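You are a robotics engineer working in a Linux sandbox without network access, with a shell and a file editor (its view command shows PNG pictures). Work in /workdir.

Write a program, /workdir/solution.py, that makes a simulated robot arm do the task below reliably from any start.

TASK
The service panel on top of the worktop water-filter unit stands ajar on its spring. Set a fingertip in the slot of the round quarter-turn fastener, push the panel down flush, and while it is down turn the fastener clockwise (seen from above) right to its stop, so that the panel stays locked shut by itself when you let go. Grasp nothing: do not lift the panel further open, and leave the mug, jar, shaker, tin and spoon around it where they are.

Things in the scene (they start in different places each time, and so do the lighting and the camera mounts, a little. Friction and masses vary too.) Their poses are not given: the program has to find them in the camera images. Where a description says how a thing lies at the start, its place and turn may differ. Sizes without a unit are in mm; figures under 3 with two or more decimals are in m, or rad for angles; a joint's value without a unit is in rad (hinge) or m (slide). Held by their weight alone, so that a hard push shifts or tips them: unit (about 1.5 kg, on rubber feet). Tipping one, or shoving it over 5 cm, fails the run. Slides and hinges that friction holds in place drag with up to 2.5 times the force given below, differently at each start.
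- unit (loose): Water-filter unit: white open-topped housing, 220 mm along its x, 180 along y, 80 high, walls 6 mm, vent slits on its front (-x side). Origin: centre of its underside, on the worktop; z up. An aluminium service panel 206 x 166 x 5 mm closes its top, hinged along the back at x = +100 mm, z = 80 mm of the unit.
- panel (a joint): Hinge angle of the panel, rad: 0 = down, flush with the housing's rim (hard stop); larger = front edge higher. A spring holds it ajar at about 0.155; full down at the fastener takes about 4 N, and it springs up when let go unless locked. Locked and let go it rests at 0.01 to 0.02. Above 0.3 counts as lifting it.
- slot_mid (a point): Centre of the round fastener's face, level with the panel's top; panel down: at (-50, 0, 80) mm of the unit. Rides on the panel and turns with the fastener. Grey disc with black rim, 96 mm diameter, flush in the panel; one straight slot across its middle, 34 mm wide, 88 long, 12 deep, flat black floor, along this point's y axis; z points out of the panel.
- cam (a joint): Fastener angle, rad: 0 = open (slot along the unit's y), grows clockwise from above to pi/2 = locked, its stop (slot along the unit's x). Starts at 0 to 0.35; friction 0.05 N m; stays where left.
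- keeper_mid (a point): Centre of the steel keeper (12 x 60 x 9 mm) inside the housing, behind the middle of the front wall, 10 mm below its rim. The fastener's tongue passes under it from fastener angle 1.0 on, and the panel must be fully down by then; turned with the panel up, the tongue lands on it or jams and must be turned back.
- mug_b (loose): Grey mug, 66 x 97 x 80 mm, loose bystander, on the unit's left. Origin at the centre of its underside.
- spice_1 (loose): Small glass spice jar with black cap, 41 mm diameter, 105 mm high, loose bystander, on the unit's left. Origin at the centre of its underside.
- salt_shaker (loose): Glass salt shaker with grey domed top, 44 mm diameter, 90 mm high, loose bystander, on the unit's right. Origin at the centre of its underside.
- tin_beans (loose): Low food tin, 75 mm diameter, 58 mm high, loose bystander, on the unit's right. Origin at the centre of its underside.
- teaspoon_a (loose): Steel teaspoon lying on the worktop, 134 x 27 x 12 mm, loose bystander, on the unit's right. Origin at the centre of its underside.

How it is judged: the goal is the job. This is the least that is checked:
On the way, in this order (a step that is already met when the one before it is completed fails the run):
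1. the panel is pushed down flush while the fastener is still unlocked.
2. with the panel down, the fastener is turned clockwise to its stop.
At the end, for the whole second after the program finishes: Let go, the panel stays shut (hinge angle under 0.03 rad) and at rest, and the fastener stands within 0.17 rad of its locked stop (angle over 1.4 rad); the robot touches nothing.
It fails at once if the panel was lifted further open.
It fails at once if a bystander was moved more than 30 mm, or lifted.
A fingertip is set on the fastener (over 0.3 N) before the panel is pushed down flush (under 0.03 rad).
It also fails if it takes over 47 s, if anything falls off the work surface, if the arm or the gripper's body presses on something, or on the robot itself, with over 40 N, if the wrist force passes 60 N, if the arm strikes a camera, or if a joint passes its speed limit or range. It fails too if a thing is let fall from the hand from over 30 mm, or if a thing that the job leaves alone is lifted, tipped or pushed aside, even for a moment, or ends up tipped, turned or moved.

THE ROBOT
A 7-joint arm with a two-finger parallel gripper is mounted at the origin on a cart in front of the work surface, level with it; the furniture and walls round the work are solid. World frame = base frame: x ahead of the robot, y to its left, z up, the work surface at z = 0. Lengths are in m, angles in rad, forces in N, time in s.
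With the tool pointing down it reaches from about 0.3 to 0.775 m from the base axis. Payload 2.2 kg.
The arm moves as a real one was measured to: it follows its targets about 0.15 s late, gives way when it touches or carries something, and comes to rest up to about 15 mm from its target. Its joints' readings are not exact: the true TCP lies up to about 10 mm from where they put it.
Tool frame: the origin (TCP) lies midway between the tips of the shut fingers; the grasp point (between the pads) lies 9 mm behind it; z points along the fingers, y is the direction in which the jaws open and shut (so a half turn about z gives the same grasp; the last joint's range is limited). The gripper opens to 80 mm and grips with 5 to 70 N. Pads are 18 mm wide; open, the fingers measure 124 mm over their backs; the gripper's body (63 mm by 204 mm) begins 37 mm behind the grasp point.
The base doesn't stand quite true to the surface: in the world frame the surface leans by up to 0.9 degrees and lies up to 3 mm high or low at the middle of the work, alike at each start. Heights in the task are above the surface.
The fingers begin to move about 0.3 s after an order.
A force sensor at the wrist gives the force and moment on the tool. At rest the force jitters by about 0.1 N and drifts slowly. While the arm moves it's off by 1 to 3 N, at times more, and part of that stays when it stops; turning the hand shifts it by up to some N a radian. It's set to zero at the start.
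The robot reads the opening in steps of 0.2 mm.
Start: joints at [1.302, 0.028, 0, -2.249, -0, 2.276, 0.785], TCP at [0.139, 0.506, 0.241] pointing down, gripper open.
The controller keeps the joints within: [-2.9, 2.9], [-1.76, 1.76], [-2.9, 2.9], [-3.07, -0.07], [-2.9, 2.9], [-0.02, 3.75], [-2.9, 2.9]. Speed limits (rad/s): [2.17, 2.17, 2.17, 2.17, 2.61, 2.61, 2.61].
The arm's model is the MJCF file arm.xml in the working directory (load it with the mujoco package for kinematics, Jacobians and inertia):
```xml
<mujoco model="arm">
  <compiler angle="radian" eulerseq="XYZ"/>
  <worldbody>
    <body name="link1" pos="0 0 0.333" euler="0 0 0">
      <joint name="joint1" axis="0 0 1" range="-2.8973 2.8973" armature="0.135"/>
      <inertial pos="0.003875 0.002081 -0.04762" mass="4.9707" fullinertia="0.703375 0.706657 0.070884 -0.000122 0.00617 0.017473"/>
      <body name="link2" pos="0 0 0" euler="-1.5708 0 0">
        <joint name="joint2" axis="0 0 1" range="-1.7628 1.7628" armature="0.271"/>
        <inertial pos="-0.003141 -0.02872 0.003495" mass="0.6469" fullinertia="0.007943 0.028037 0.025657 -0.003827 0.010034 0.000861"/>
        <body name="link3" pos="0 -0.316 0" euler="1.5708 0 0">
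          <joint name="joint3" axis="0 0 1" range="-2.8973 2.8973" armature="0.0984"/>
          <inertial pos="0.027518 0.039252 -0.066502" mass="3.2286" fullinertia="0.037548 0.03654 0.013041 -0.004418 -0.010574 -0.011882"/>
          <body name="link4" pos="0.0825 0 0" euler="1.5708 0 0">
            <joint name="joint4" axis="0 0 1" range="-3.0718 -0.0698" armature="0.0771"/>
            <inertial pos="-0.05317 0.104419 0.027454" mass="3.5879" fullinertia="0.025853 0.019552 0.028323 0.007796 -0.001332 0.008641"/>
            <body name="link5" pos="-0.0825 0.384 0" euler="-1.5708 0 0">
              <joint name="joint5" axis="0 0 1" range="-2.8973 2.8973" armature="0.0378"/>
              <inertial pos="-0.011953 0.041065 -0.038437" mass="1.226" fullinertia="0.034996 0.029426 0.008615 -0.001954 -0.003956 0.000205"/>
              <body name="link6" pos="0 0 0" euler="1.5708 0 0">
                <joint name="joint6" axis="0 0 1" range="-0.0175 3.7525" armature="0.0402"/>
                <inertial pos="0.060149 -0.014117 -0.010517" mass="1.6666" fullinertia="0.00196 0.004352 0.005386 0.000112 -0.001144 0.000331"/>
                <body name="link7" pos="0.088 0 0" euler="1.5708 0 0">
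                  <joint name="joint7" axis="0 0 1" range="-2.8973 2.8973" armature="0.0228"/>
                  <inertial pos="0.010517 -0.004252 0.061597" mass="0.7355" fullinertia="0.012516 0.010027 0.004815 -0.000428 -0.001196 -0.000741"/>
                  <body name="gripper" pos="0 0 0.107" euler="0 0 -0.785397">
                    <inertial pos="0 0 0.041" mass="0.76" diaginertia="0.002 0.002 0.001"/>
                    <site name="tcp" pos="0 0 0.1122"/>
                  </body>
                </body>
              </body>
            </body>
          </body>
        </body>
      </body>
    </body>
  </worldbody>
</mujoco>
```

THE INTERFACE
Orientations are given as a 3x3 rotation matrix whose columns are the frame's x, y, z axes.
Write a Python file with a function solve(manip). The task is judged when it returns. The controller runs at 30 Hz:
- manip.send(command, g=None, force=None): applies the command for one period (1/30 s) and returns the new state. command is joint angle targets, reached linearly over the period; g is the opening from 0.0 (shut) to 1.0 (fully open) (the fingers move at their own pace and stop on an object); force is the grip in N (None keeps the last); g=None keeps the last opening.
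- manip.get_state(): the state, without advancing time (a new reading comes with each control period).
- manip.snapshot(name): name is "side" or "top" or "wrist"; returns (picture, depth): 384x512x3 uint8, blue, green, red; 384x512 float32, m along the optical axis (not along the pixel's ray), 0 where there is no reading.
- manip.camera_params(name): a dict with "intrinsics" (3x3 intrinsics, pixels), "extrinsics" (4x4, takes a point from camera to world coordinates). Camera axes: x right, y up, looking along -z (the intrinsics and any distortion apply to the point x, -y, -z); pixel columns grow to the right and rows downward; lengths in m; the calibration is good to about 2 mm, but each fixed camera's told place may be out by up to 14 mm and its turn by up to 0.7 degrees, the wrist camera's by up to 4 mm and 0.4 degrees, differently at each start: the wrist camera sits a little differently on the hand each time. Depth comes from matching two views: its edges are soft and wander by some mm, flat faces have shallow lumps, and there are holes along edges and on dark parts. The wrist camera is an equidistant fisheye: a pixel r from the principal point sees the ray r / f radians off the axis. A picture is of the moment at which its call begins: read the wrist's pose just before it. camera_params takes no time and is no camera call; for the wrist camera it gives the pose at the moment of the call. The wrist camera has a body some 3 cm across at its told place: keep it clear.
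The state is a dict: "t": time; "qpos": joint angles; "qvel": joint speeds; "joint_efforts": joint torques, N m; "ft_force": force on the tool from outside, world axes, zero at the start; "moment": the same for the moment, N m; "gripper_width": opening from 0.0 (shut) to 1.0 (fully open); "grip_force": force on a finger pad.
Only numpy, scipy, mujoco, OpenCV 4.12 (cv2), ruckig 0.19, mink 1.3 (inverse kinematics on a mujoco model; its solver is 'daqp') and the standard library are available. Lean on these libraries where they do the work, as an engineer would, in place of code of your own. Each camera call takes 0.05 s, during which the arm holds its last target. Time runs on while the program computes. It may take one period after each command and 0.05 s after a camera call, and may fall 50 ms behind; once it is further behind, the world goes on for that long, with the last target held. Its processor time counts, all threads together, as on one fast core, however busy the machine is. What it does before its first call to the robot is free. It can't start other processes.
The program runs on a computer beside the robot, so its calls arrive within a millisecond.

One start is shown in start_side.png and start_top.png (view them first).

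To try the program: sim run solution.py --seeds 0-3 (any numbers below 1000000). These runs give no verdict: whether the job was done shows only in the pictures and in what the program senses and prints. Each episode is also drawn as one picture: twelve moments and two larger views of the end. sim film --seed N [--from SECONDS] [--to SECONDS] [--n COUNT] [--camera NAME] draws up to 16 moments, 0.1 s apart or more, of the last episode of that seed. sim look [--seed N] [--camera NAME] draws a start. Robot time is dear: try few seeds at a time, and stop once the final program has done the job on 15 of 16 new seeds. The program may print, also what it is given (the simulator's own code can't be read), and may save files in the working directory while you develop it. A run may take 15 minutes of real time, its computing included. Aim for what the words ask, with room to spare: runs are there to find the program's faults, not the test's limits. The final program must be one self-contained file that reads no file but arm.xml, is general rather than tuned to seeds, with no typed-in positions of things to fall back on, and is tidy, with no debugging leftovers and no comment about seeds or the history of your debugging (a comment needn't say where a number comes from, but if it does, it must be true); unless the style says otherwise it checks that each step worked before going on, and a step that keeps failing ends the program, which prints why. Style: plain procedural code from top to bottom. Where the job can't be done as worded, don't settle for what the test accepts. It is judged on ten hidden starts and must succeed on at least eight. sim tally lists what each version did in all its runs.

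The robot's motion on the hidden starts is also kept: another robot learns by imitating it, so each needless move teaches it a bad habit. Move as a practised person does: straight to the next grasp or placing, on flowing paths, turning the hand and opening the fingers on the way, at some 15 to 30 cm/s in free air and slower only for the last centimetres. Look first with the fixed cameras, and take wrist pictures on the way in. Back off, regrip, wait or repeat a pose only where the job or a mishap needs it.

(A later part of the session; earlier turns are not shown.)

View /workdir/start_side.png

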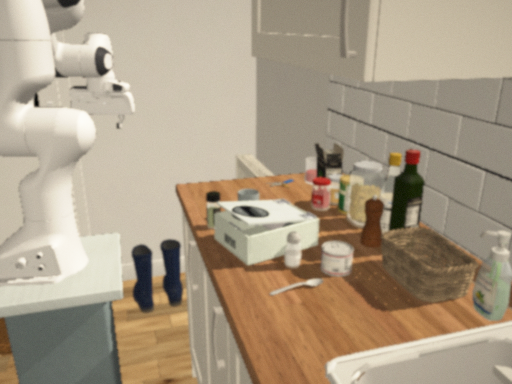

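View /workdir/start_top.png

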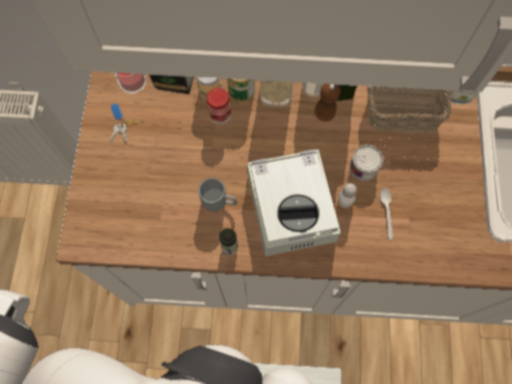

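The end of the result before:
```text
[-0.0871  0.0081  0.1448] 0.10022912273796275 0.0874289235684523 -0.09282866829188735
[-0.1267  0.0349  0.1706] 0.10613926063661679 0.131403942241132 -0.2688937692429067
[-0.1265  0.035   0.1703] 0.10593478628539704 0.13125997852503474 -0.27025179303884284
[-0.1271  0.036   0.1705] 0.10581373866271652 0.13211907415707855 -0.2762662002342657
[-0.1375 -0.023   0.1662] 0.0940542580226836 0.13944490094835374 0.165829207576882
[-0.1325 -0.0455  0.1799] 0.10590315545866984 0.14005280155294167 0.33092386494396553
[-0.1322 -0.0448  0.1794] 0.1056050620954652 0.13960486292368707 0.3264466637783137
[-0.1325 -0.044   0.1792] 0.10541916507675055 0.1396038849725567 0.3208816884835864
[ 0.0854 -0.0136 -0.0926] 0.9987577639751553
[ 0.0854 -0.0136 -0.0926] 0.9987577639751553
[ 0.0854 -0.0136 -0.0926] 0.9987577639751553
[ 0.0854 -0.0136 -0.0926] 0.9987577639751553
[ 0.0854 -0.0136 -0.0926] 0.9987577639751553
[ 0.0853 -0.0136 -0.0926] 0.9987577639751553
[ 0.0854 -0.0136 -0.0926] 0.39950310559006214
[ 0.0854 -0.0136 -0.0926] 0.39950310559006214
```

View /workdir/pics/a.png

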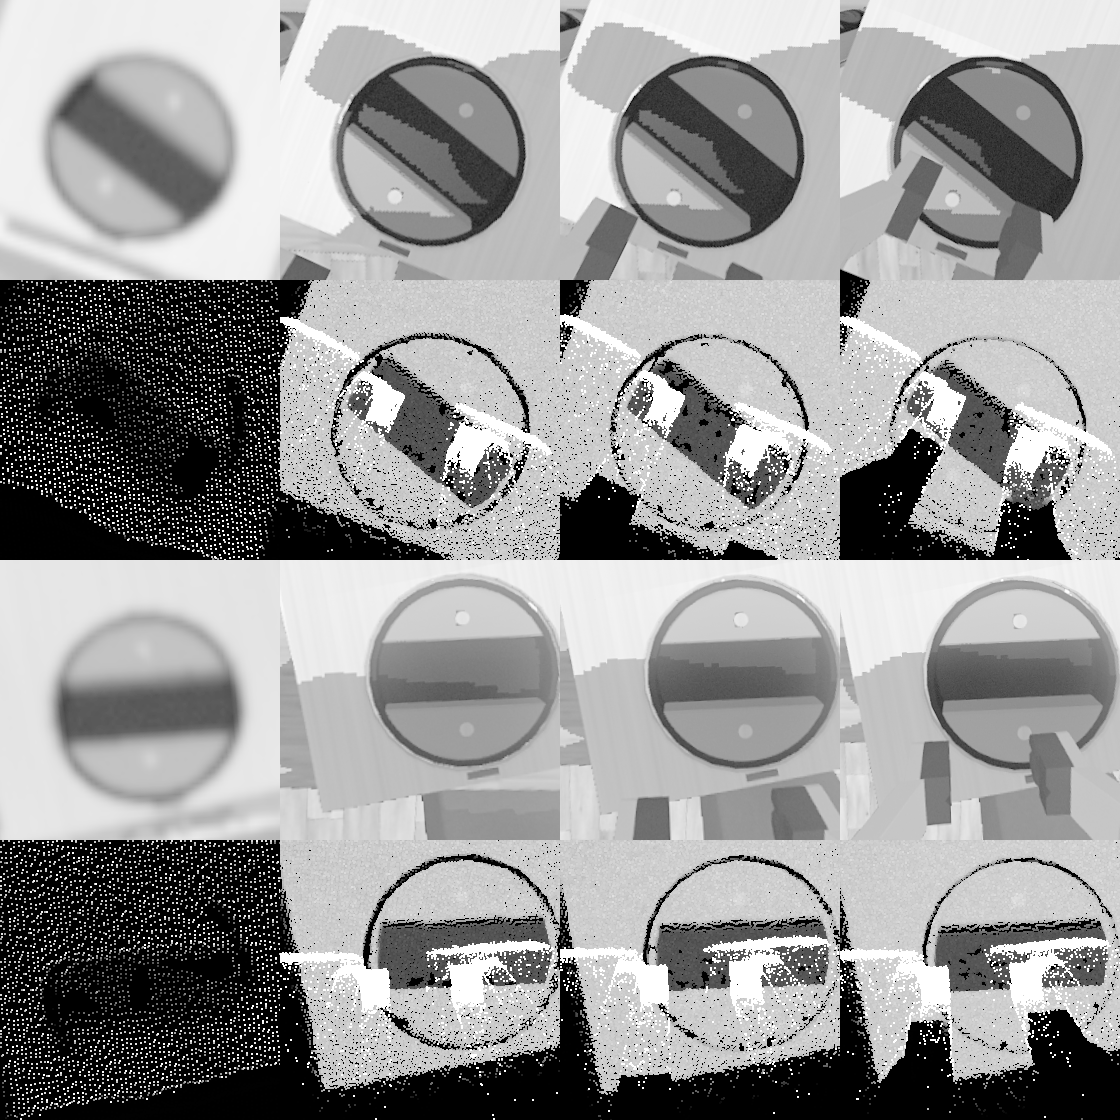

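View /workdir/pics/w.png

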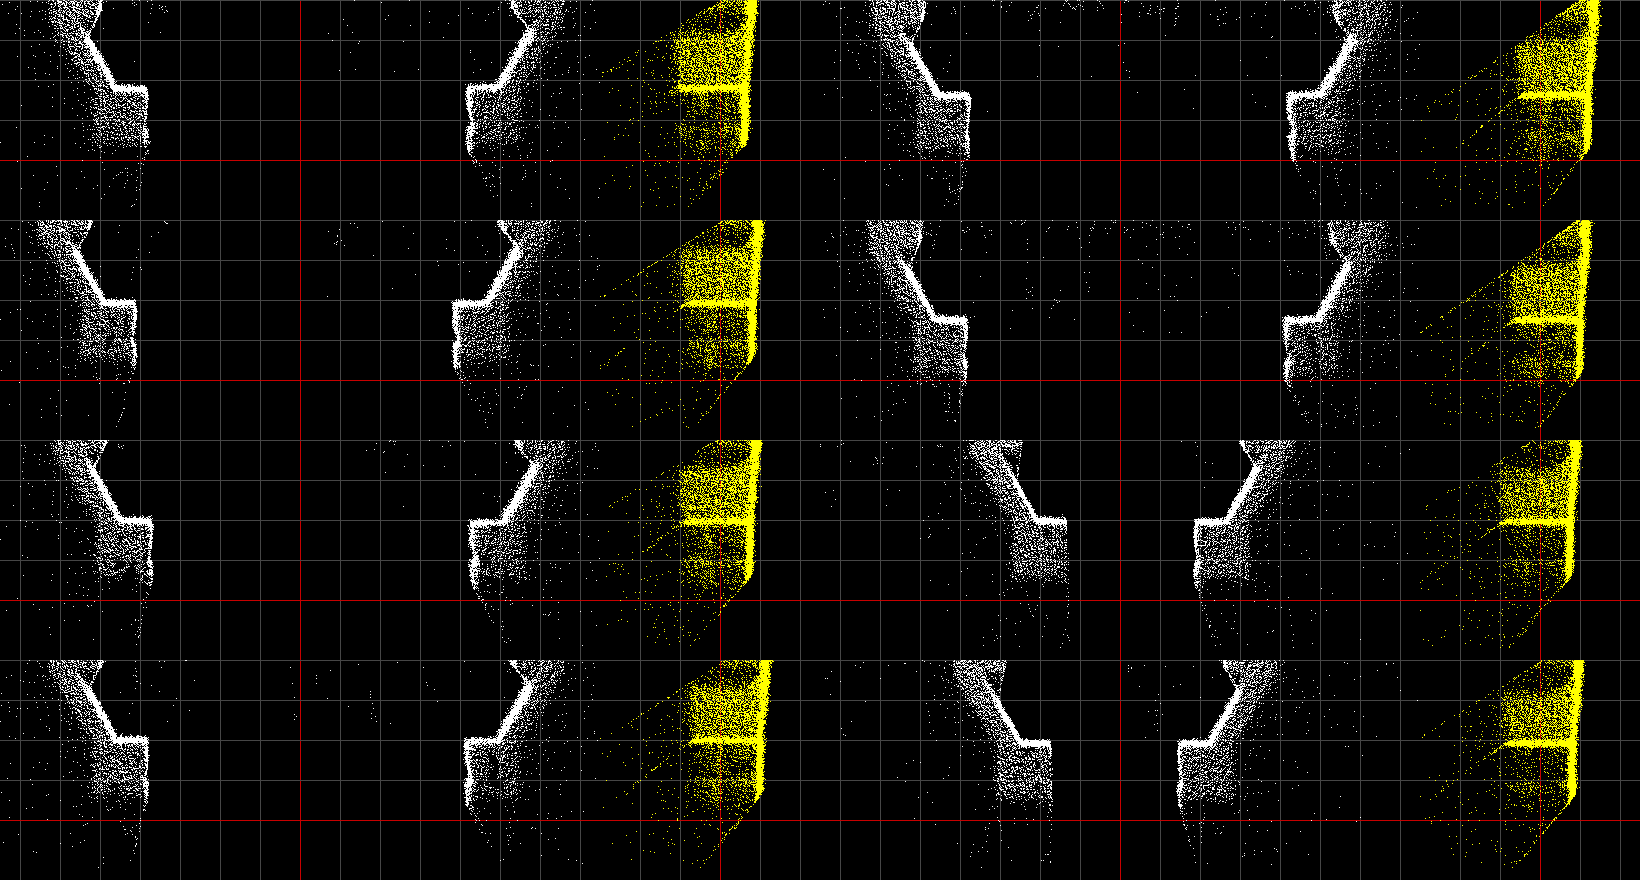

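```bash
cd /workdir; cat > solution.py <<'E'
"""Press the filter unit's service panel shut and lock its quarter-turn fastener.

The fingertips, a little apart, stand in the slot like the blade of a screwdriver.
A pose is (x, y, z, yaw) of the TCP, with the tool pointing down.
"""
import cv2
import mink
import mujoco
import numpy as np
from ruckig import InputParameter, OutputParameter, Ruckig, Synchronization
from scipy.optimize import least_squares
from scipy.special import expit

DT = 1 / 30
LAG_STEPS = 5                # periods by which the arm trails its targets
WRIST_LIMIT = 2.75           # last joint's range, less a margin
PAD_SIZE = 0.018
OPENING = 0.45               # the fingertips then span some 64 mm of the slot's 88

UNIT_SIZE = np.array([0.220, 0.180])
UNIT_HEIGHT = 0.080
FASTENER_OFFSET = 0.050      # from the unit's centre towards its front
SLOT_WIDTH, SLOT_LENGTH, SLOT_DEPTH = 0.034, 0.088, 0.012
CAM_GUESS = 0.175            # middle of the fastener's starting range
CAM_CLEAR = 0.7              # up to here the tongue is well clear of the keeper
CAM_STOP = np.pi / 2
SLOT_PLAY = 0.3              # hand's turn from mid-slot until the fingers meet the walls

TRAVEL_HEIGHT = 0.11         # heights of the fingertips above the fastener
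LOOK_HEIGHT = 0.07
ENTRY_HEIGHT = 0.012
PRESS_FORCE = 9.0
STOP_TORQUE = 0.5
ATTEMPTS = 3

MODEL = mujoco.MjModel.from_xml_path("arm.xml")
DATA = mujoco.MjData(MODEL)


class Failure(Exception):
    """A step did not work; the message says why."""


# ---------------------------------------------------------------- seeing

def wrap(angle, period=2 * np.pi):
    return (angle + period / 2) % period - period / 2


def point_cloud(manip, name, step):
    """Take a picture and return every step-th depth pixel as a world point."""
    camera = manip.camera_params(name)
    depth = manip.snapshot(name)[1][::step, ::step]
    k, pose = camera["intrinsics"], camera["extrinsics"]
    rows, cols = np.nonzero(depth > 0)
    x, y = (cols * step - k[0, 2]) / k[0, 0], (rows * step - k[1, 2]) / k[1, 1]
    if name == "wrist":
        off_axis = np.hypot(x, y) + 1e-9
        stretch = np.tan(off_axis) / off_axis
        x, y = x * stretch, y * stretch
    rays = np.column_stack([x, -y, -np.ones_like(x)])
    return (rays * depth[rows, cols, None]) @ pose[:3, :3].T + pose[:3, 3]


def height_over(plane, points):
    return points[..., 2] - points[..., :2] @ plane[:2] - plane[2]


def fit_plane(points, tolerances, what):
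    """Fit z = a x + b y + c, shedding outliers at each of the tolerances in turn."""
    points = points[::1 + len(points) // 3000]
    inliers = points
    for tolerance in tolerances:
        if len(inliers) < 100:
            raise Failure(f"too little of the {what} is in view")
        terms = np.column_stack([inliers[:, :2], np.ones(len(inliers))])
        plane = np.linalg.lstsq(terms, inliers[:, 2], rcond=None)[0]
        inliers = points[np.abs(height_over(plane, points)) < tolerance]
    return plane


def find_unit(manip):
    """Rough centre of the fastener and yaw of the unit, from the top camera."""
    points = point_cloud(manip, "top", 1)
    points = points[(points[:, 0] > 0.2) & (np.hypot(points[:, 0], points[:, 1]) < 0.9)]
    worktop = fit_plane(points[np.abs(points[:, 2]) < 0.04], (0.02, 0.01, 0.005, 0.005), "worktop")
    points[:, 2] = height_over(worktop, points)
    points = points[(points[:, 2] > UNIT_HEIGHT - 0.015) & (points[:, 2] < UNIT_HEIGHT + 0.05)]
    if len(points) == 0:
        raise Failure("nothing as high as the unit stands on the worktop")

    # In a plan of 4 mm cells, keep only patches much wider than any bystander.
    cells = ((points[:, :2] - points[:, :2].min(0)) / 0.004).astype(int) + 15
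    plan = np.zeros(cells.max(0) + 16, np.uint8)
    plan[cells[:, 0], cells[:, 1]] = 1
    plan = cv2.morphologyEx(plan, cv2.MORPH_CLOSE, np.ones((3, 3), np.uint8))
    outlines = cv2.findContours(plan, cv2.RETR_EXTERNAL, cv2.CHAIN_APPROX_SIMPLE)[0]
    cv2.drawContours(plan, outlines, -1, 1, cv2.FILLED)
    plan = cv2.morphologyEx(plan, cv2.MORPH_OPEN, cv2.getStructuringElement(cv2.MORPH_ELLIPSE, (21, 21)))
    count, labels = cv2.connectedComponents(plan)

    for label in range(1, count):
        patch = points[labels[cells[:, 0], cells[:, 1]] == label]
        centre, size, degrees = cv2.minAreaRect(patch[:, :2].astype(np.float32))
        if np.abs(np.sort(size)[::-1] - UNIT_SIZE).max() > 0.03:
            continue
        panel = fit_plane(patch, (0.01, 0.005, 0.004, 0.004), "panel")
        if not 0.08 < np.hypot(panel[0], panel[1]) < 0.25:
            continue
        yaw = np.radians(degrees) + (0 if size[0] > size[1] else np.pi / 2)
        downhill = np.arctan2(-panel[1], -panel[0])      # the panel falls towards its hinge
        yaw = wrap(downhill + wrap(yaw - downhill, np.pi))
        xy = centre - FASTENER_OFFSET * np.array([np.cos(yaw), np.sin(yaw)])
        return np.append(xy, xy @ panel[:2] + panel[2]), yaw
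    raise Failure("the top camera shows no unit with its panel ajar")


def wrist_camera_error(manip):
    """How far from their true place the wrist camera sees the finger pads, in the tool frame."""
    state = manip.get_state()
    tcp, axes = forward_kinematics(state["qpos"])
    x, y, z = ((point_cloud(manip, "wrist", 1) - tcp) @ axes).T
    from_pad = np.abs(y) - 0.04 * state["gripper_width"]
    near = (np.abs(x) < 0.02) & (np.abs(from_pad) < 0.012) & (np.abs(z + PAD_SIZE / 2) < 0.016)
    x, y, z, from_pad = x[near], y[near], z[near], from_pad[near]
    low = z > -0.012
    faces = low & (np.abs(x) < 0.004) & (np.abs(from_pad) < 0.005)
    parts = [x[low & (x > 0.004)], y[faces & (y > 0)], y[faces & (y < 0)],
             z[~low & (np.abs(x) < 0.004) & (from_pad < 0.006)]]
    if min(map(len, parts)) < 10:
        return np.zeros(3)
    side, left_face, right_face, upper_edge = map(np.median, parts)
    error = [side - PAD_SIZE / 2, (left_face + right_face) / 2, upper_edge + PAD_SIZE]
    return np.clip(error, -0.005, 0.005)


def fit_slot(xy, is_floor, centre):
    """Centre and direction of the outline that holds the floor points and no others."""
    for radius in (0.065, 0.05, 0.05):
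        floor = xy[is_floor & (np.linalg.norm(xy - centre, axis=1) < radius)]
        if len(floor) < 100:
            raise Failure("the wrist camera does not show the slot")
        centre = floor.mean(0)
    along = np.linalg.eigh(np.cov(floor.T))[1][:, 1]
    near = np.linalg.norm(xy - centre, axis=1) < SLOT_LENGTH / 2 + 0.01
    xy, is_floor = xy[near], is_floor[near]

    def misfit(guess):
        offset = xy - guess[:2]
        across = offset @ [-np.sin(guess[2]), np.cos(guess[2])]
        inside = np.minimum(SLOT_WIDTH / 2 - np.abs(across), SLOT_LENGTH / 2 - np.hypot(*offset.T))
        return expit(inside / 0.001) - is_floor

    fit = least_squares(misfit, [*centre, np.arctan2(along[1], along[0])],
                        x_scale=[0.001, 0.001, 0.03], ftol=1e-3, max_nfev=12)
    if np.sum(np.abs(fit.fun) > 0.5) > 0.2 * is_floor.sum():
        raise Failure("what the wrist camera shows does not fit the slot")
    return fit.x[:2], fit.x[2]


def look(arm, unit):
    """Update the fastener's place and angle and the panel's tilt from a wrist picture."""
    tcp, axes = forward_kinematics(arm["manip"].get_state()["qpos"])
    points = point_cloud(arm["manip"], "wrist", 2) - axes @ arm["camera_error"]
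    points = points[points[:, 2] < tcp[2] - 0.005]
    distance = np.linalg.norm(points[:, :2] - unit["slot"][:2], axis=1)
    worktop = fit_plane(points[(distance < 0.25) & (np.abs(points[:, 2]) < 0.025)],
                        (0.008, 0.004, 0.002, 0.002), "worktop")
    height = height_over(worktop, points)
    points = points[(distance < 0.085) & (np.abs(height - UNIT_HEIGHT - 0.015) < 0.035)]
    panel = fit_plane(points, (0.008, 0.005, 0.003, 0.002, 0.002), "panel")

    # Carry each point along the panel's normal into the panel's plane.
    height = height_over(panel, points)
    xy = points[:, :2] + height[:, None] * panel[:2]
    is_floor = np.abs(height + SLOT_DEPTH) < 0.003
    used = is_floor | (np.abs(height) < 0.003)
    centre, direction = fit_slot(xy[used], is_floor[used], unit["slot"][:2])

    unit["slot"] = np.append(centre + SLOT_DEPTH * panel[:2], centre @ panel[:2] + panel[2])
    unit["floor_when_shut"] = centre @ worktop[:2] + worktop[2] + UNIT_HEIGHT - SLOT_DEPTH
    unit["tilt"] = (worktop - panel)[:2] @ [np.cos(unit["yaw"]), np.sin(unit["yaw"])]
    unit["cam"] = CAM_STOP / 2 + wrap(unit["yaw"] + np.pi / 2 - direction - CAM_STOP / 2, np.pi)


# ---------------------------------------------------------------- moving

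def forward_kinematics(q):
    DATA.qpos[:] = q
    mujoco.mj_kinematics(MODEL, DATA)
    return DATA.site("tcp").xpos.copy(), DATA.site("tcp").xmat.reshape(3, 3).copy()


def tool_pose(q, near_yaw):
    tcp, axes = forward_kinematics(q)
    return np.append(tcp, near_yaw + wrap(np.arctan2(axes[1, 0], axes[0, 0]) - near_yaw))


def start_arm(manip):
    """Everything that is kept from one control period to the next."""
    state = manip.get_state()
    q = state["qpos"]
    pose = tool_pose(q, q[0] - q[6] + np.pi / 4)
    plan = InputParameter(4)
    plan.current_position = pose
    plan.max_acceleration = [0.6, 0.6, 0.6, 4.0]
    plan.max_jerk = [4.0, 4.0, 5.0, 30.0]
    plan.per_dof_synchronization = [Synchronization.Phase, Synchronization.Phase,
                                    Synchronization.No, Synchronization.Phase]
    elbow_up = mink.PostureTask(MODEL, cost=[0, 0, 0.05, 0, 0, 0, 0])
    elbow_up.set_target(q)
    return {"manip": manip, "state": state, "pose": pose, "targets": [pose] * LAG_STEPS,
            "trim": np.zeros(4), "plan": plan, "ruckig": Ruckig(4, DT),
            "joints": mink.Configuration(MODEL, q),
            "tasks": [mink.FrameTask("tcp", "site", 1.0, 1.0), elbow_up],
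            "camera_error": wrist_camera_error(manip)}


def step(arm, goal, z_speed=0.12, yaw_speed=1.0):
    """Move for one period towards the goal pose, carrying on smoothly from the last one."""
    plan, out = arm["plan"], OutputParameter(4)
    plan.target_position = goal
    plan.max_velocity = [0.23, 0.23, z_speed, yaw_speed]
    arm["ruckig"].update(plan, out)
    out.pass_to_input(plan)
    arm["targets"] = arm["targets"][1:] + [np.array(out.new_position)]

    target = arm["targets"][-1] + arm["trim"]
    turn = mink.SO3.from_rpy_radians(np.pi, 0.0, target[3])
    arm["tasks"][0].set_target(mink.SE3.from_rotation_and_translation(turn, target[:3]))
    for _ in range(2):
        arm["joints"].integrate_inplace(mink.solve_ik(arm["joints"], arm["tasks"], 1.0, "daqp", 1e-6), 1.0)
    arm["state"] = arm["manip"].send(arm["joints"].q, g=OPENING)
    arm["pose"] = tool_pose(arm["state"]["qpos"], target[3])


def periods(seconds):
    return range(round(seconds / DT))


# ---------------------------------------------------------------- the job

def hand_yaw_when_open(arm, unit):
    """Hand yaw that matches the open slot and leaves the last joint room for the whole turn."""
    bearing = np.arctan2(unit["slot"][1], unit["slot"][0])
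    yaws = unit["yaw"] + np.pi * np.arange(-2, 3)
    wrist = bearing - yaws + np.pi / 4
    fits = (wrist > -WRIST_LIMIT) & (wrist + CAM_STOP + SLOT_PLAY < WRIST_LIMIT)
    return yaws[fits][np.argmin(np.abs(wrist[fits] - arm["state"]["qpos"][6]))]


def pose_over_slot(unit, height):
    return np.append(unit["slot"] + [0, 0, height], unit["hand_open"] - unit["cam"])


def approach(arm, unit):
    """Sweep over to the slot and sink towards it, looking on the way, until lined up at its mouth."""
    looks, next_look, why = 0, 0.0, "the hand did not line up with the slot"
    for _ in periods(8.0):
        offset = arm["pose"] - pose_over_slot(unit, 0)
        aside, above = np.linalg.norm(offset[:2]), offset[2]
        due = (looks == 0 and aside < 0.045) or (looks == 1 and above < LOOK_HEIGHT - 0.01)
        if due and arm["state"]["t"] >= next_look:
            try:
                look(arm, unit)
                looks += 1
            except Failure as failure:
                why = str(failure)
            next_look = arm["state"]["t"] + 0.25
        elif looks > 0 and aside < 0.003 and abs(offset[3]) < 0.08 and above < ENTRY_HEIGHT + 0.02:
            return

        if looks == 0:
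            step(arm, pose_over_slot(unit, TRAVEL_HEIGHT if aside > 0.13 else LOOK_HEIGHT), 0.09, 1.2)
        else:
            step(arm, pose_over_slot(unit, ENTRY_HEIGHT), 0.09)
        if looks > 0:
            # Trim away the sideways error that joint friction leaves.
            error = (arm["targets"][0] - arm["pose"])[:2]
            arm["trim"][:2] = np.clip(arm["trim"][:2] + 3.0 * DT * error, -0.015, 0.015)
    raise Failure(why)


def press(arm, unit, force, unloaded):
    """Push down on the slot's floor with the given force; check that the panel is flush."""
    goal = arm["targets"][-1].copy()
    goal[:2] = unit["slot"][:2]
    goal[2] = unit["floor_when_shut"] - 0.035
    for _ in periods(4.0):
        gap = arm["pose"][2] - unit["floor_when_shut"]
        if arm["state"]["ft_force"][2] - unloaded > force:
            if gap > SLOT_DEPTH / 2:
                raise Failure(f"the fingertips stopped {1000 * gap:.0f} mm short of pressing the panel flush")
            return
        step(arm, goal, 0.05 if gap > 0.01 else 0.02)
    raise Failure("the fingertips met no firm stop under the slot")


def turn_to_stop(arm, unit):
    """Twist clockwise, keeping the pressure on, until the fastener resists; True if at its stop."""
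    goal = arm["targets"][-1].copy()
    goal[3] = unit["hand_open"] - CAM_STOP - SLOT_PLAY - 0.15
    unloaded = arm["state"]["moment"][2]
    for _ in periods(6.0):
        turned = unit["hand_open"] - arm["pose"][3]
        if arm["state"]["moment"][2] - unloaded > STOP_TORQUE:
            break
        step(arm, goal, 0.02, 0.9 if turned < CAM_STOP - 0.05 else 0.25)
    return turned > CAM_STOP - 0.1


def release(arm, unit):
    """Ease off the twist so that the fingers do not drag on the walls, then lift clear."""
    goal = arm["targets"][-1].copy()
    goal[3] = arm["pose"][3] + 0.03
    for _ in periods(0.25):
        step(arm, goal)
    goal[2] = unit["floor_when_shut"] + SLOT_DEPTH + LOOK_HEIGHT + 0.01
    for _ in periods(3.0):
        step(arm, goal, 0.15)
        if goal[2] - arm["pose"][2] < 0.008:
            return


def solve(manip):
    slot, yaw = find_unit(manip)
    unit = {"slot": slot, "yaw": yaw, "cam": CAM_GUESS}
    arm = start_arm(manip)
    unit["hand_open"] = hand_yaw_when_open(arm, unit)
    print(unit, arm["camera_error"])
    approach(arm, unit)
    print(arm["state"]["t"], unit, arm["trim"])
    press(arm, unit, PRESS_FORCE, arm["state"]["ft_force"][2])
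    print(arm["state"]["t"], arm["pose"])
    print(turn_to_stop(arm, unit), arm["state"]["t"], unit["hand_open"] - arm["pose"][3])
    release(arm, unit)
    look(arm, unit)
    print(unit)
E
cat > offl.py <<'E'
import solution as S, pickle, glob, numpy as np, time
np.set_printoptions(precision=4,suppress=True,linewidth=200)
class M:
    def __init__(s,state,views): s.s=state;s.v=views
    def get_state(s): return s.s
    def camera_params(s,n): return s.v[n][0]
    def snapshot(s,n): return s.v[n][1:3]
for f in sorted(glob.glob('data/g_*')):
    d=pickle.load(open(f,'rb')); m=M(d['state'],d); t=time.process_time()
    print(S.find_unit(m),S.wrist_camera_error(m),time.process_time()-t)
for f in sorted(glob.glob('data/e_*')):
    top,log,pics=pickle.load(open(f,'rb'))
    slot,yaw=S.find_unit(M(None,{'top':top})); print(slot,yaw)
    for s,v in pics:
        m=M(s,{'wrist':v}); u=dict(slot=slot,yaw=yaw); t=time.process_time()
        S.look(dict(manip=m,camera_error=np.zeros(3)),u); print(u,time.process_time()-t)
E
OMP_NUM_THREADS=1 OPENBLAS_NUM_THREADS=1 python3 offl.py
```

```text
(array([0.492 , 0.0299, 0.1033]), np.float64(-0.2977884146640988)) [-0.0028  0.0021  0.0004] 0.06533629399999996
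(array([0.488 , 0.1922, 0.1019]), np.float64(0.20791411814594918)) [-0.0012 -0.0011 -0.0008] 0.04877634400000008
(array([0.5119, 0.0196, 0.1019]), np.float64(-0.3623876479617141)) [-0.0018  0.0031 -0.0014] 0.06261146400000006
(array([ 0.4681, -0.0296,  0.1021]), np.float64(0.05636847179380622)) [ 0.0006  0.0019 -0.0016] 0.05183072799999999
(array([0.5058, 0.1909, 0.1017]), np.float64(-0.15703116314764998)) [0.0026 0.0025 0.002 ] 0.058254448999999986
(array([0.4719, 0.135 , 0.103 ]), np.float64(-0.10902462186371853)) [0.0007 0.0016 0.003 ] 0.056034549000000045
[0.5119 0.0196 0.1019] -0.3623876479617141
{'slot': array([0.5062, 0.0134, 0.1068]), 'yaw': np.float64(-0.3623876479617141), 'floor_when_shut': np.float64(0.07159962291480286), 'tilt': np.float64(0.15308599255203137), 'cam': np.float64(0.3133435601566026)} 0.02128672499999995
{'slot': array([0.5058, 0.014 , 0.1067]), 'yaw': np.float64(-0.3623876479617141), 'floor_when_shut': np.float64(0.07146707003532517), 'tilt': np.float64(0.15309417620057766), 'cam': np.float64(0.3182154725214277)} 0.020120772999999925
{'slot': array([0.5051, 0.0145, 0.1066]), 'yaw': np.float64(-0.3623876479617141), 'floor_when_shut': np.float64(0.07144584933246477), 'tilt': np.float64(0.15419916381681698), 'cam': np.float64(0.31939759979556825)} 0.02049832100000004
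[0.488  0.1922 0.1019] 0.20791411814594918
{'slot': array([0.5041, 0.1717, 0.1052]), 'yaw': np.float64(0.20791411814594918), 'floor_when_shut': np.float64(0.07022208438427259), 'tilt': np.float64(0.15277986306482294), 'cam': np.float64(0.16850029487700846)} 0.016292128000000128
{'slot': array([0.5034, 0.1726, 0.1049]), 'yaw': np.float64(0.20791411814594918), 'floor_when_shut': np.float64(0.07003528104214246), 'tilt': np.float64(0.1520897945980399), 'cam': np.float64(0.16383803780807615)} 0.01867012499999987
{'slot': array([0.5027, 0.1731, 0.1048]), 'yaw': np.float64(0.20791411814594918), 'floor_when_shut': np.float64(0.06991514082612064), 'tilt': np.float64(0.1514301316292694), 'cam': np.float64(0.16196132694596188)} 0.020131785000000013
```

```bash
cd /workdir; cat > tail.txt <<'E'

_solve=solve
class _Log:
    def __init__(s,m): s.m=m; s.log=[]; s.pics=[]
    def get_state(s): return s.m.get_state()
    def camera_params(s,n): return s.m.camera_params(n)
    def snapshot(s,n):
        st=s.m.get_state(); c=s.m.camera_params(n); r=s.m.snapshot(n); s.pics.append((n,st,(c,)+tuple(r))); return r
    def send(s,q,g=None,force=None):
        st=s.m.send(q,g=g,force=force); s.log.append((np.array(q),st)); return st
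def solve(manip):
    import pickle
    np.set_printoptions(precision=4,suppress=True,linewidth=200,legacy='1.25')
    m=_Log(manip)
    try: _solve(m)
    finally:
        for _ in range(3): manip.send(m.log[-1][0])
        st=manip.get_state(); m.pics.append(('end',st,(manip.camera_params('wrist'),)+tuple(manip.snapshot('wrist'))))
        fn='data/r_%05d.pkl'%int(abs(m.pics[0][2][0]['extrinsics'][0,3])*1e5)
        pickle.dump((m.log,m.pics),open(fn,'wb')); print(fn)
E
cat > show.py <<'E'
import solution as S, pickle, sys, numpy as np
np.set_printoptions(precision=1,suppress=True,linewidth=200,formatter={'float':lambda x:'%6.1f'%x})
log,pics=pickle.load(open(sys.argv[1],'rb')); k=int(sys.argv[2]); t0=float(sys.argv[3]) if len(sys.argv)>3 else 0
print([round(p[1]['t'],2) for p in pics])
for q,s in log[::k]:
    if s['t']<t0: continue
    c=S.tool_pose(q,0.8);p=S.tool_pose(s['qpos'],c[3])
    print('%.2f'%s['t'],p*1000,(c-p)*1000,s['ft_force'],'%.2f'%s['moment'][2],'%.3f'%s['gripper_width'])
E
cat solution.py tail.txt > dev.py; sim run dev.py --seeds 0-1
```

```text
seed 0: stopped at 0.43 s: the force at the wrist passed 60 N (0.43 s)
  peaks (forces smoothed over 0.04 s; joint_speed as a share of its limit): {'wrist_N': 61.12, 'joint_speed': 1.1}
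  printed:
    {'slot': array([0.5119, 0.0196, 0.1019]), 'yaw': -0.3623876479617141, 'cam': 0.175, 'hand_open': 2.779205005628079} [-0.0018  0.0031 -0.0014]
seed 1: stopped at 0.43 s: the force at the wrist passed 60 N (0.43 s)
  peaks (forces smoothed over 0.04 s; joint_speed as a share of its limit): {'wrist_N': 60.97, 'joint_speed': 1.1}
  printed:
    {'slot': array([0.488 , 0.1922, 0.1019]), 'yaw': 0.20791411814594918, 'cam': 0.175, 'hand_open': 3.3495067717357423} [-0.0012 -0.0011 -0.0008]
2 run
```

```bash
cd /workdir; python3 - <<'E'
s=open('solution.py').read()
s=s.replace('plan, out = arm["plan"], OutputParameter(4)','plan, out = arm["plan"], arm["planned"]').replace('"plan": plan, "ruckig"','"plan": plan, "planned": OutputParameter(4), "ruckig"')
open('solution.py','w').write(s)
E
cat > dry.py <<'E'
import solution as S, pickle, glob, numpy as np, time
np.set_printoptions(precision=3,suppress=True,linewidth=200)
d=pickle.load(open(sorted(glob.glob('data/g_*'))[2],'rb'))
class M:
    def __init__(s): s.s=dict(d['state']); s.q=[s.s['qpos']]*4; s.v=0; s.n=0
    def get_state(s): return s.s
    def camera_params(s,n): return d[n][0]
    def snapshot(s,n): return d[n][1:3]
    def send(s,q,g=None):
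        s.v=max(s.v,abs(q-s.q[-1]).max()*30); s.q.append(q.copy()); s.s=dict(s.s,qpos=s.q[-5],t=s.s['t']+1/30)
        p=S.tool_pose(s.s['qpos'],1.5); s.s['ft_force']=np.array([0,0,max(0,0.07-p[2])*2000]); s.n+=1
        if s.n%5==0: print('%.2f'%s.s['t'],p,q)
        return s.s
def look(arm,u): u.update(slot=np.array([0.52,0.0,0.105]),floor_when_shut=0.07,tilt=0.15,cam=0.3); print('look')
S.look=look; m=M(); S.solve(m); print(m.v)
E
python3 dry.py
```

```text
{'slot': array([0.512, 0.02 , 0.102]), 'yaw': np.float64(-0.3623876479617141), 'cam': 0.175, 'hand_open': np.float64(2.779205005628079)} [-0.002  0.003 -0.001]
0.17 [0.139 0.506 0.239 1.302] [ 1.296  0.03   0.    -2.263 -0.     2.292  0.771]
0.33 [0.143 0.501 0.233 1.316] [ 1.261  0.017  0.    -2.32  -0.     2.337  0.69 ]
0.50 [0.159 0.48  0.219 1.372] [ 1.191 -0.028  0.    -2.405 -0.     2.376  0.531]
0.67 [0.186 0.445 0.212 1.466] [ 1.102 -0.091  0.    -2.48   0.     2.389  0.339]
0.83 [0.216 0.406 0.212 1.569] [ 1.004 -0.144  0.    -2.54   0.     2.397  0.138]
1.00 [0.245 0.368 0.212 1.671] [ 0.898 -0.184  0.    -2.585  0.     2.401 -0.07 ]
1.17 [0.274 0.33  0.212 1.774] [ 0.787 -0.211  0.    -2.613  0.     2.402 -0.283]
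1.33 [0.304 0.291 0.212 1.877] [ 0.673 -0.222  0.    -2.625  0.     2.403 -0.501]
1.50 [0.333 0.253 0.212 1.979] [ 0.557 -0.217  0.    -2.619  0.     2.402 -0.718]
1.67 [0.362 0.215 0.212 2.082] [ 0.445 -0.195  0.    -2.596  0.     2.401 -0.934]
1.83 [0.392 0.176 0.212 2.184] [ 0.337 -0.159  0.    -2.557  0.     2.398 -1.144]
2.00 [0.421 0.138 0.212 2.287] [ 0.237 -0.109  0.    -2.502  0.     2.392 -1.347]
2.17 [0.451 0.1   0.212 2.39 ] [ 0.146 -0.05   0.    -2.434 -0.     2.384 -1.535]
2.33 [0.478 0.063 0.21  2.481] [ 0.086  0.013  0.    -2.391 -0.     2.404 -1.646]
look
2.50 [0.494 0.039 0.197 2.525] [ 0.06   0.064  0.    -2.372 -0.     2.436 -1.707]
2.67 [0.503 0.029 0.182 2.554] [ 0.047  0.104  0.    -2.367 -0.     2.471 -1.712]
2.83 [0.506 0.022 0.167 2.54 ] [ 0.034  0.144  0.    -2.361 -0.     2.505 -1.708]
look
3.00 [0.51  0.016 0.152 2.524] [ 0.021  0.185  0.    -2.353 -0.     2.538 -1.705]
3.17 [0.514 0.01  0.137 2.508] [ 0.009  0.226  0.    -2.343 -0.     2.569 -1.701]
3.33 [0.517 0.004 0.122 2.492] [ 0.     0.252  0.    -2.332 -0.     2.584 -1.694]
3.3666666666666645 {'slot': array([0.52 , 0.   , 0.105]), 'yaw': np.float64(-0.3623876479617141), 'cam': 0.3, 'hand_open': np.float64(2.779205005628079), 'floor_when_shut': 0.07, 'tilt': 0.15} [0. 0. 0. 0.]
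3.50 [0.52  0.    0.117 2.479] [-0.     0.255  0.    -2.332 -0.     2.586 -1.694]
3.67 [0.52  0.    0.115 2.479] [-0.     0.273  0.    -2.332 -0.     2.604 -1.694]
3.83 [0.52  0.    0.107 2.479] [-0.     0.292  0.    -2.331 -0.     2.623 -1.694]
4.00 [0.52  0.    0.098 2.479] [-0.     0.312  0.    -2.33  -0.     2.642 -1.694]
4.17 [0.52  0.    0.09  2.479] [-0.     0.333  0.    -2.328 -0.     2.661 -1.694]
4.33 [0.52  0.    0.082 2.479] [-0.     0.353  0.    -2.325 -0.     2.679 -1.694]
4.50 [ 0.52  -0.     0.073  2.479] [-0.     0.369  0.    -2.323 -0.     2.693 -1.694]
4.67 [ 0.52  -0.     0.068  2.479] [-0.     0.368  0.    -2.324 -0.     2.691 -1.694]
4.83 [0.52  0.    0.069 2.479] [-0.     0.375  0.    -2.322 -0.     2.698 -1.694]
5.00 [0.52  0.    0.066 2.479] [-0.     0.384  0.    -2.321 -0.     2.705 -1.694]
5.033333333333325 [0.52  0.    0.065 2.479]
5.17 [0.52  0.    0.062 2.479] [-0.     0.388  0.    -2.32  -0.     2.708 -1.682]
5.33 [0.52  0.    0.062 2.456] [-0.     0.385  0.    -2.321 -0.     2.706 -1.584]
5.50 [0.52  0.    0.062 2.34 ] [-0.     0.385  0.    -2.321 -0.     2.706 -1.435]
5.67 [0.52  0.    0.062 2.191] [-0.     0.385  0.    -2.321 -0.     2.706 -1.285]
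5.83 [0.52  0.    0.062 2.041] [-0.     0.385  0.    -2.321 -0.     2.706 -1.135]
6.00 [0.52  0.    0.062 1.891] [-0.     0.385  0.    -2.321 -0.     2.706 -0.985]
6.17 [0.52  0.    0.062 1.741] [-0.     0.385  0.    -2.321 -0.     2.706 -0.835]
6.33 [0.52  0.    0.062 1.591] [-0.     0.385  0.    -2.321 -0.     2.706 -0.685]
6.50 [0.52  0.    0.062 1.441] [-0.     0.385  0.    -2.321 -0.     2.706 -0.535]
6.67 [0.52  0.    0.062 1.291] [-0.     0.385  0.    -2.321 -0.     2.706 -0.385]
6.83 [0.52  0.    0.062 1.141] [-0.     0.385  0.    -2.321 -0.     2.706 -0.24 ]
7.00 [0.52  0.    0.062 1.002] [-0.     0.385  0.    -2.321 -0.     2.706 -0.168]
7.17 [0.52  0.    0.062 0.951] [-0.     0.385  0.    -2.321 -0.     2.706 -0.164]
7.33 [0.52  0.    0.062 0.947] [-0.     0.385  0.    -2.321 -0.     2.706 -0.131]
7.50 [0.52  0.    0.062 0.908] [-0.     0.385  0.    -2.321 -0.     2.706 -0.089]
7.67 [0.52  0.    0.062 0.866] [-0.     0.385  0.    -2.321 -0.     2.706 -0.047]
7.83 [0.52  0.    0.062 0.825] [-0.     0.385  0.    -2.321 -0.     2.706 -0.006]
8.00 [0.52  0.    0.062 0.783] [-0.     0.385  0.    -2.321 -0.     2.706  0.026]
8.17 [0.52  0.    0.062 0.758] [-0.     0.385  0.    -2.321 -0.     2.706  0.027]
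8.33 [0.52  0.    0.062 0.758] [-0.     0.385  0.    -2.321 -0.     2.706  0.027]
8.50 [0.52  0.    0.062 0.758] [-0.     0.385  0.    -2.321 -0.     2.706  0.027]
8.67 [0.52  0.    0.062 0.758] [-0.     0.385  0.    -2.321 -0.     2.706  0.027]
8.83 [0.52  0.    0.062 0.758] [-0.     0.385  0.    -2.321 -0.     2.706  0.027]
9.00 [0.52  0.    0.062 0.758] [-0.     0.385  0.    -2.321 -0.     2.706  0.027]
9.17 [0.52  0.    0.062 0.758] [-0.     0.385  0.    -2.321 -0.     2.706  0.027]
9.33 [0.52  0.    0.062 0.758] [-0.     0.385  0.    -2.321 -0.     2.706  0.027]
9.50 [0.52  0.    0.062 0.758] [-0.     0.385  0.    -2.321 -0.     2.706  0.027]
9.67 [0.52  0.    0.062 0.758] [-0.     0.385  0.    -2.321 -0.     2.706  0.027]
9.83 [0.52  0.    0.062 0.758] [-0.     0.385  0.    -2.321 -0.     2.706  0.027]
10.00 [0.52  0.    0.062 0.758] [-0.     0.385  0.    -2.321 -0.     2.706  0.027]
10.17 [0.52  0.    0.062 0.758] [-0.     0.385  0.    -2.321 -0.     2.706  0.027]
10.33 [0.52  0.    0.062 0.758] [-0.     0.385  0.    -2.321 -0.     2.706  0.027]
10.50 [0.52  0.    0.062 0.758] [-0.     0.385  0.    -2.321 -0.     2.706  0.027]
10.67 [0.52  0.    0.062 0.758] [-0.     0.385  0.    -2.321 -0.     2.706  0.027]
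10.83 [0.52  0.    0.062 0.758] [-0.     0.385  0.    -2.321 -0.     2.706  0.027]
11.00 [0.52  0.    0.062 0.758] [-0.     0.385  0.    -2.321 -0.     2.706  0.027]
True 11.033333333333305 2.0207963267390765
11.17 [0.52  0.    0.062 0.758] [-0.     0.385  0.    -2.321 -0.     2.706  0.017]
11.33 [0.52  0.    0.062 0.775] [-0.     0.385  0.    -2.321 -0.     2.706 -0.003]
11.50 [0.52  0.    0.062 0.788] [-0.     0.37   0.    -2.323 -0.     2.693 -0.003]
11.67 [0.52  0.    0.072 0.788] [-0.     0.318  0.    -2.329 -0.     2.647 -0.003]
11.83 [0.52  0.    0.094 0.788] [-0.     0.258  0.    -2.332 -0.     2.59  -0.003]
12.00 [0.52  0.    0.119 0.788] [-0.     0.202  0.    -2.329 -0.     2.531 -0.003]
12.17 [0.52  0.    0.144 0.788] [-0.     0.163  0.    -2.324 -0.     2.486 -0.003]
look
{'slot': array([0.52 , 0.   , 0.105]), 'yaw': np.float64(-0.3623876479617141), 'cam': 0.3, 'hand_open': np.float64(2.779205005628079), 'floor_when_shut': 0.07, 'tilt': 0.15}
1.3080626950090635
```

```bash
cd /workdir; python3 - <<'E'
s=open('solution.py').read()
s=s.replace('''        if looks == 0:
            step(arm, pose_over_slot(unit, TRAVEL_HEIGHT if aside > 0.13 else LOOK_HEIGHT), 0.09, 1.2)
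        else:
            step(arm, pose_over_slot(unit, ENTRY_HEIGHT), 0.09)
        if looks > 0:
''','''        if looks == 0:
            step(arm, pose_over_slot(unit, LOOK_HEIGHT), 0.02 if aside > 0.1 else 0.075, 1.2)
        else:
            step(arm, pose_over_slot(unit, ENTRY_HEIGHT), 0.075)
''').replace('''TRAVEL_HEIGHT = 0.11         # heights of the fingertips above the fastener
LOOK_HEIGHT = 0.07
ENTRY_HEIGHT = 0.012''','''LOOK_HEIGHT = 0.06           # heights of the fingertips above the fastener
ENTRY_HEIGHT = 0.008''').replace("above < LOOK_HEIGHT - 0.01","above < LOOK_HEIGHT").replace("above < ENTRY_HEIGHT + 0.02","above < ENTRY_HEIGHT + 0.025")
open('solution.py','w').write(s)
E
cat solution.py tail.txt > dev.py; sim run dev.py --seeds 0-1
```

```text
seed 0: ran (10.8 s)
  peaks (forces smoothed over 0.04 s; joint_speed as a share of its limit): {'wrist_N': 16.32, 'joint_speed': 0.35}
  printed:
    {'slot': array([0.5119, 0.0196, 0.1019]), 'yaw': -0.3623876479617141, 'cam': 0.175, 'hand_open': 2.779205005628079} [-0.0018  0.0031 -0.0014]
    4.7 {'slot': array([0.5077, 0.0152, 0.1054]), 'yaw': -0.3623876479617141, 'cam': 0.32026595197632934, 'hand_open': 2.779205005628079, 'floor_when_shut': 0.0702247197236619, 'tilt': 0.15375889431626175} [ 0.006  -0.0001  0.      0.    ]
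    5.9667 [0.5093 0.0151 0.0696 2.4864]
    True 8.1 1.8167410096559267
    {'slot': array([0.5079, 0.016 , 0.0843]), 'yaw': -0.3623876479617141, 'cam': 1.5724731763050541, 'hand_open': 2.779205005628079, 'floor_when_shut': 0.06993425008025188, 'tilt': 0.01374445655307405}
    data/r_11568.pkl
seed 1: ran (11.63 s)
  peaks (forces smoothed over 0.04 s; joint_speed as a share of its limit): {'wrist_N': 17.18, 'joint_speed': 0.4}
  printed:
    {'slot': array([0.488 , 0.1922, 0.1019]), 'yaw': 0.20791411814594918, 'cam': 0.175, 'hand_open': 3.3495067717357423} [-0.0012 -0.0011 -0.0008]
    5.1 {'slot': array([0.5044, 0.171 , 0.1044]), 'yaw': 0.20791411814594918, 'cam': 0.1533605960511757, 'hand_open': 3.3495067717357423, 'floor_when_shut': 0.06961400549978483, 'tilt': 0.15297352842642897} [0.0067 0.0008 0.     0.    ]
    6.3333 [0.5046 0.1702 0.068  3.1817]
    True 8.9333 1.8693256407278012
    {'slot': array([0.5052, 0.1719, 0.0829]), 'yaw': 0.20791411814594918, 'cam': 1.599521952961334, 'hand_open': 3.3495067717357423, 'floor_when_shut': 0.0686947957900743, 'tilt': 0.012989350410401493}
    data/r_10552.pkl
seed 0 drawn, picture: /workdir/pics/film_12_0.png
seed 1 drawn, picture: /workdir/pics/film_12_1.png
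2 run
```

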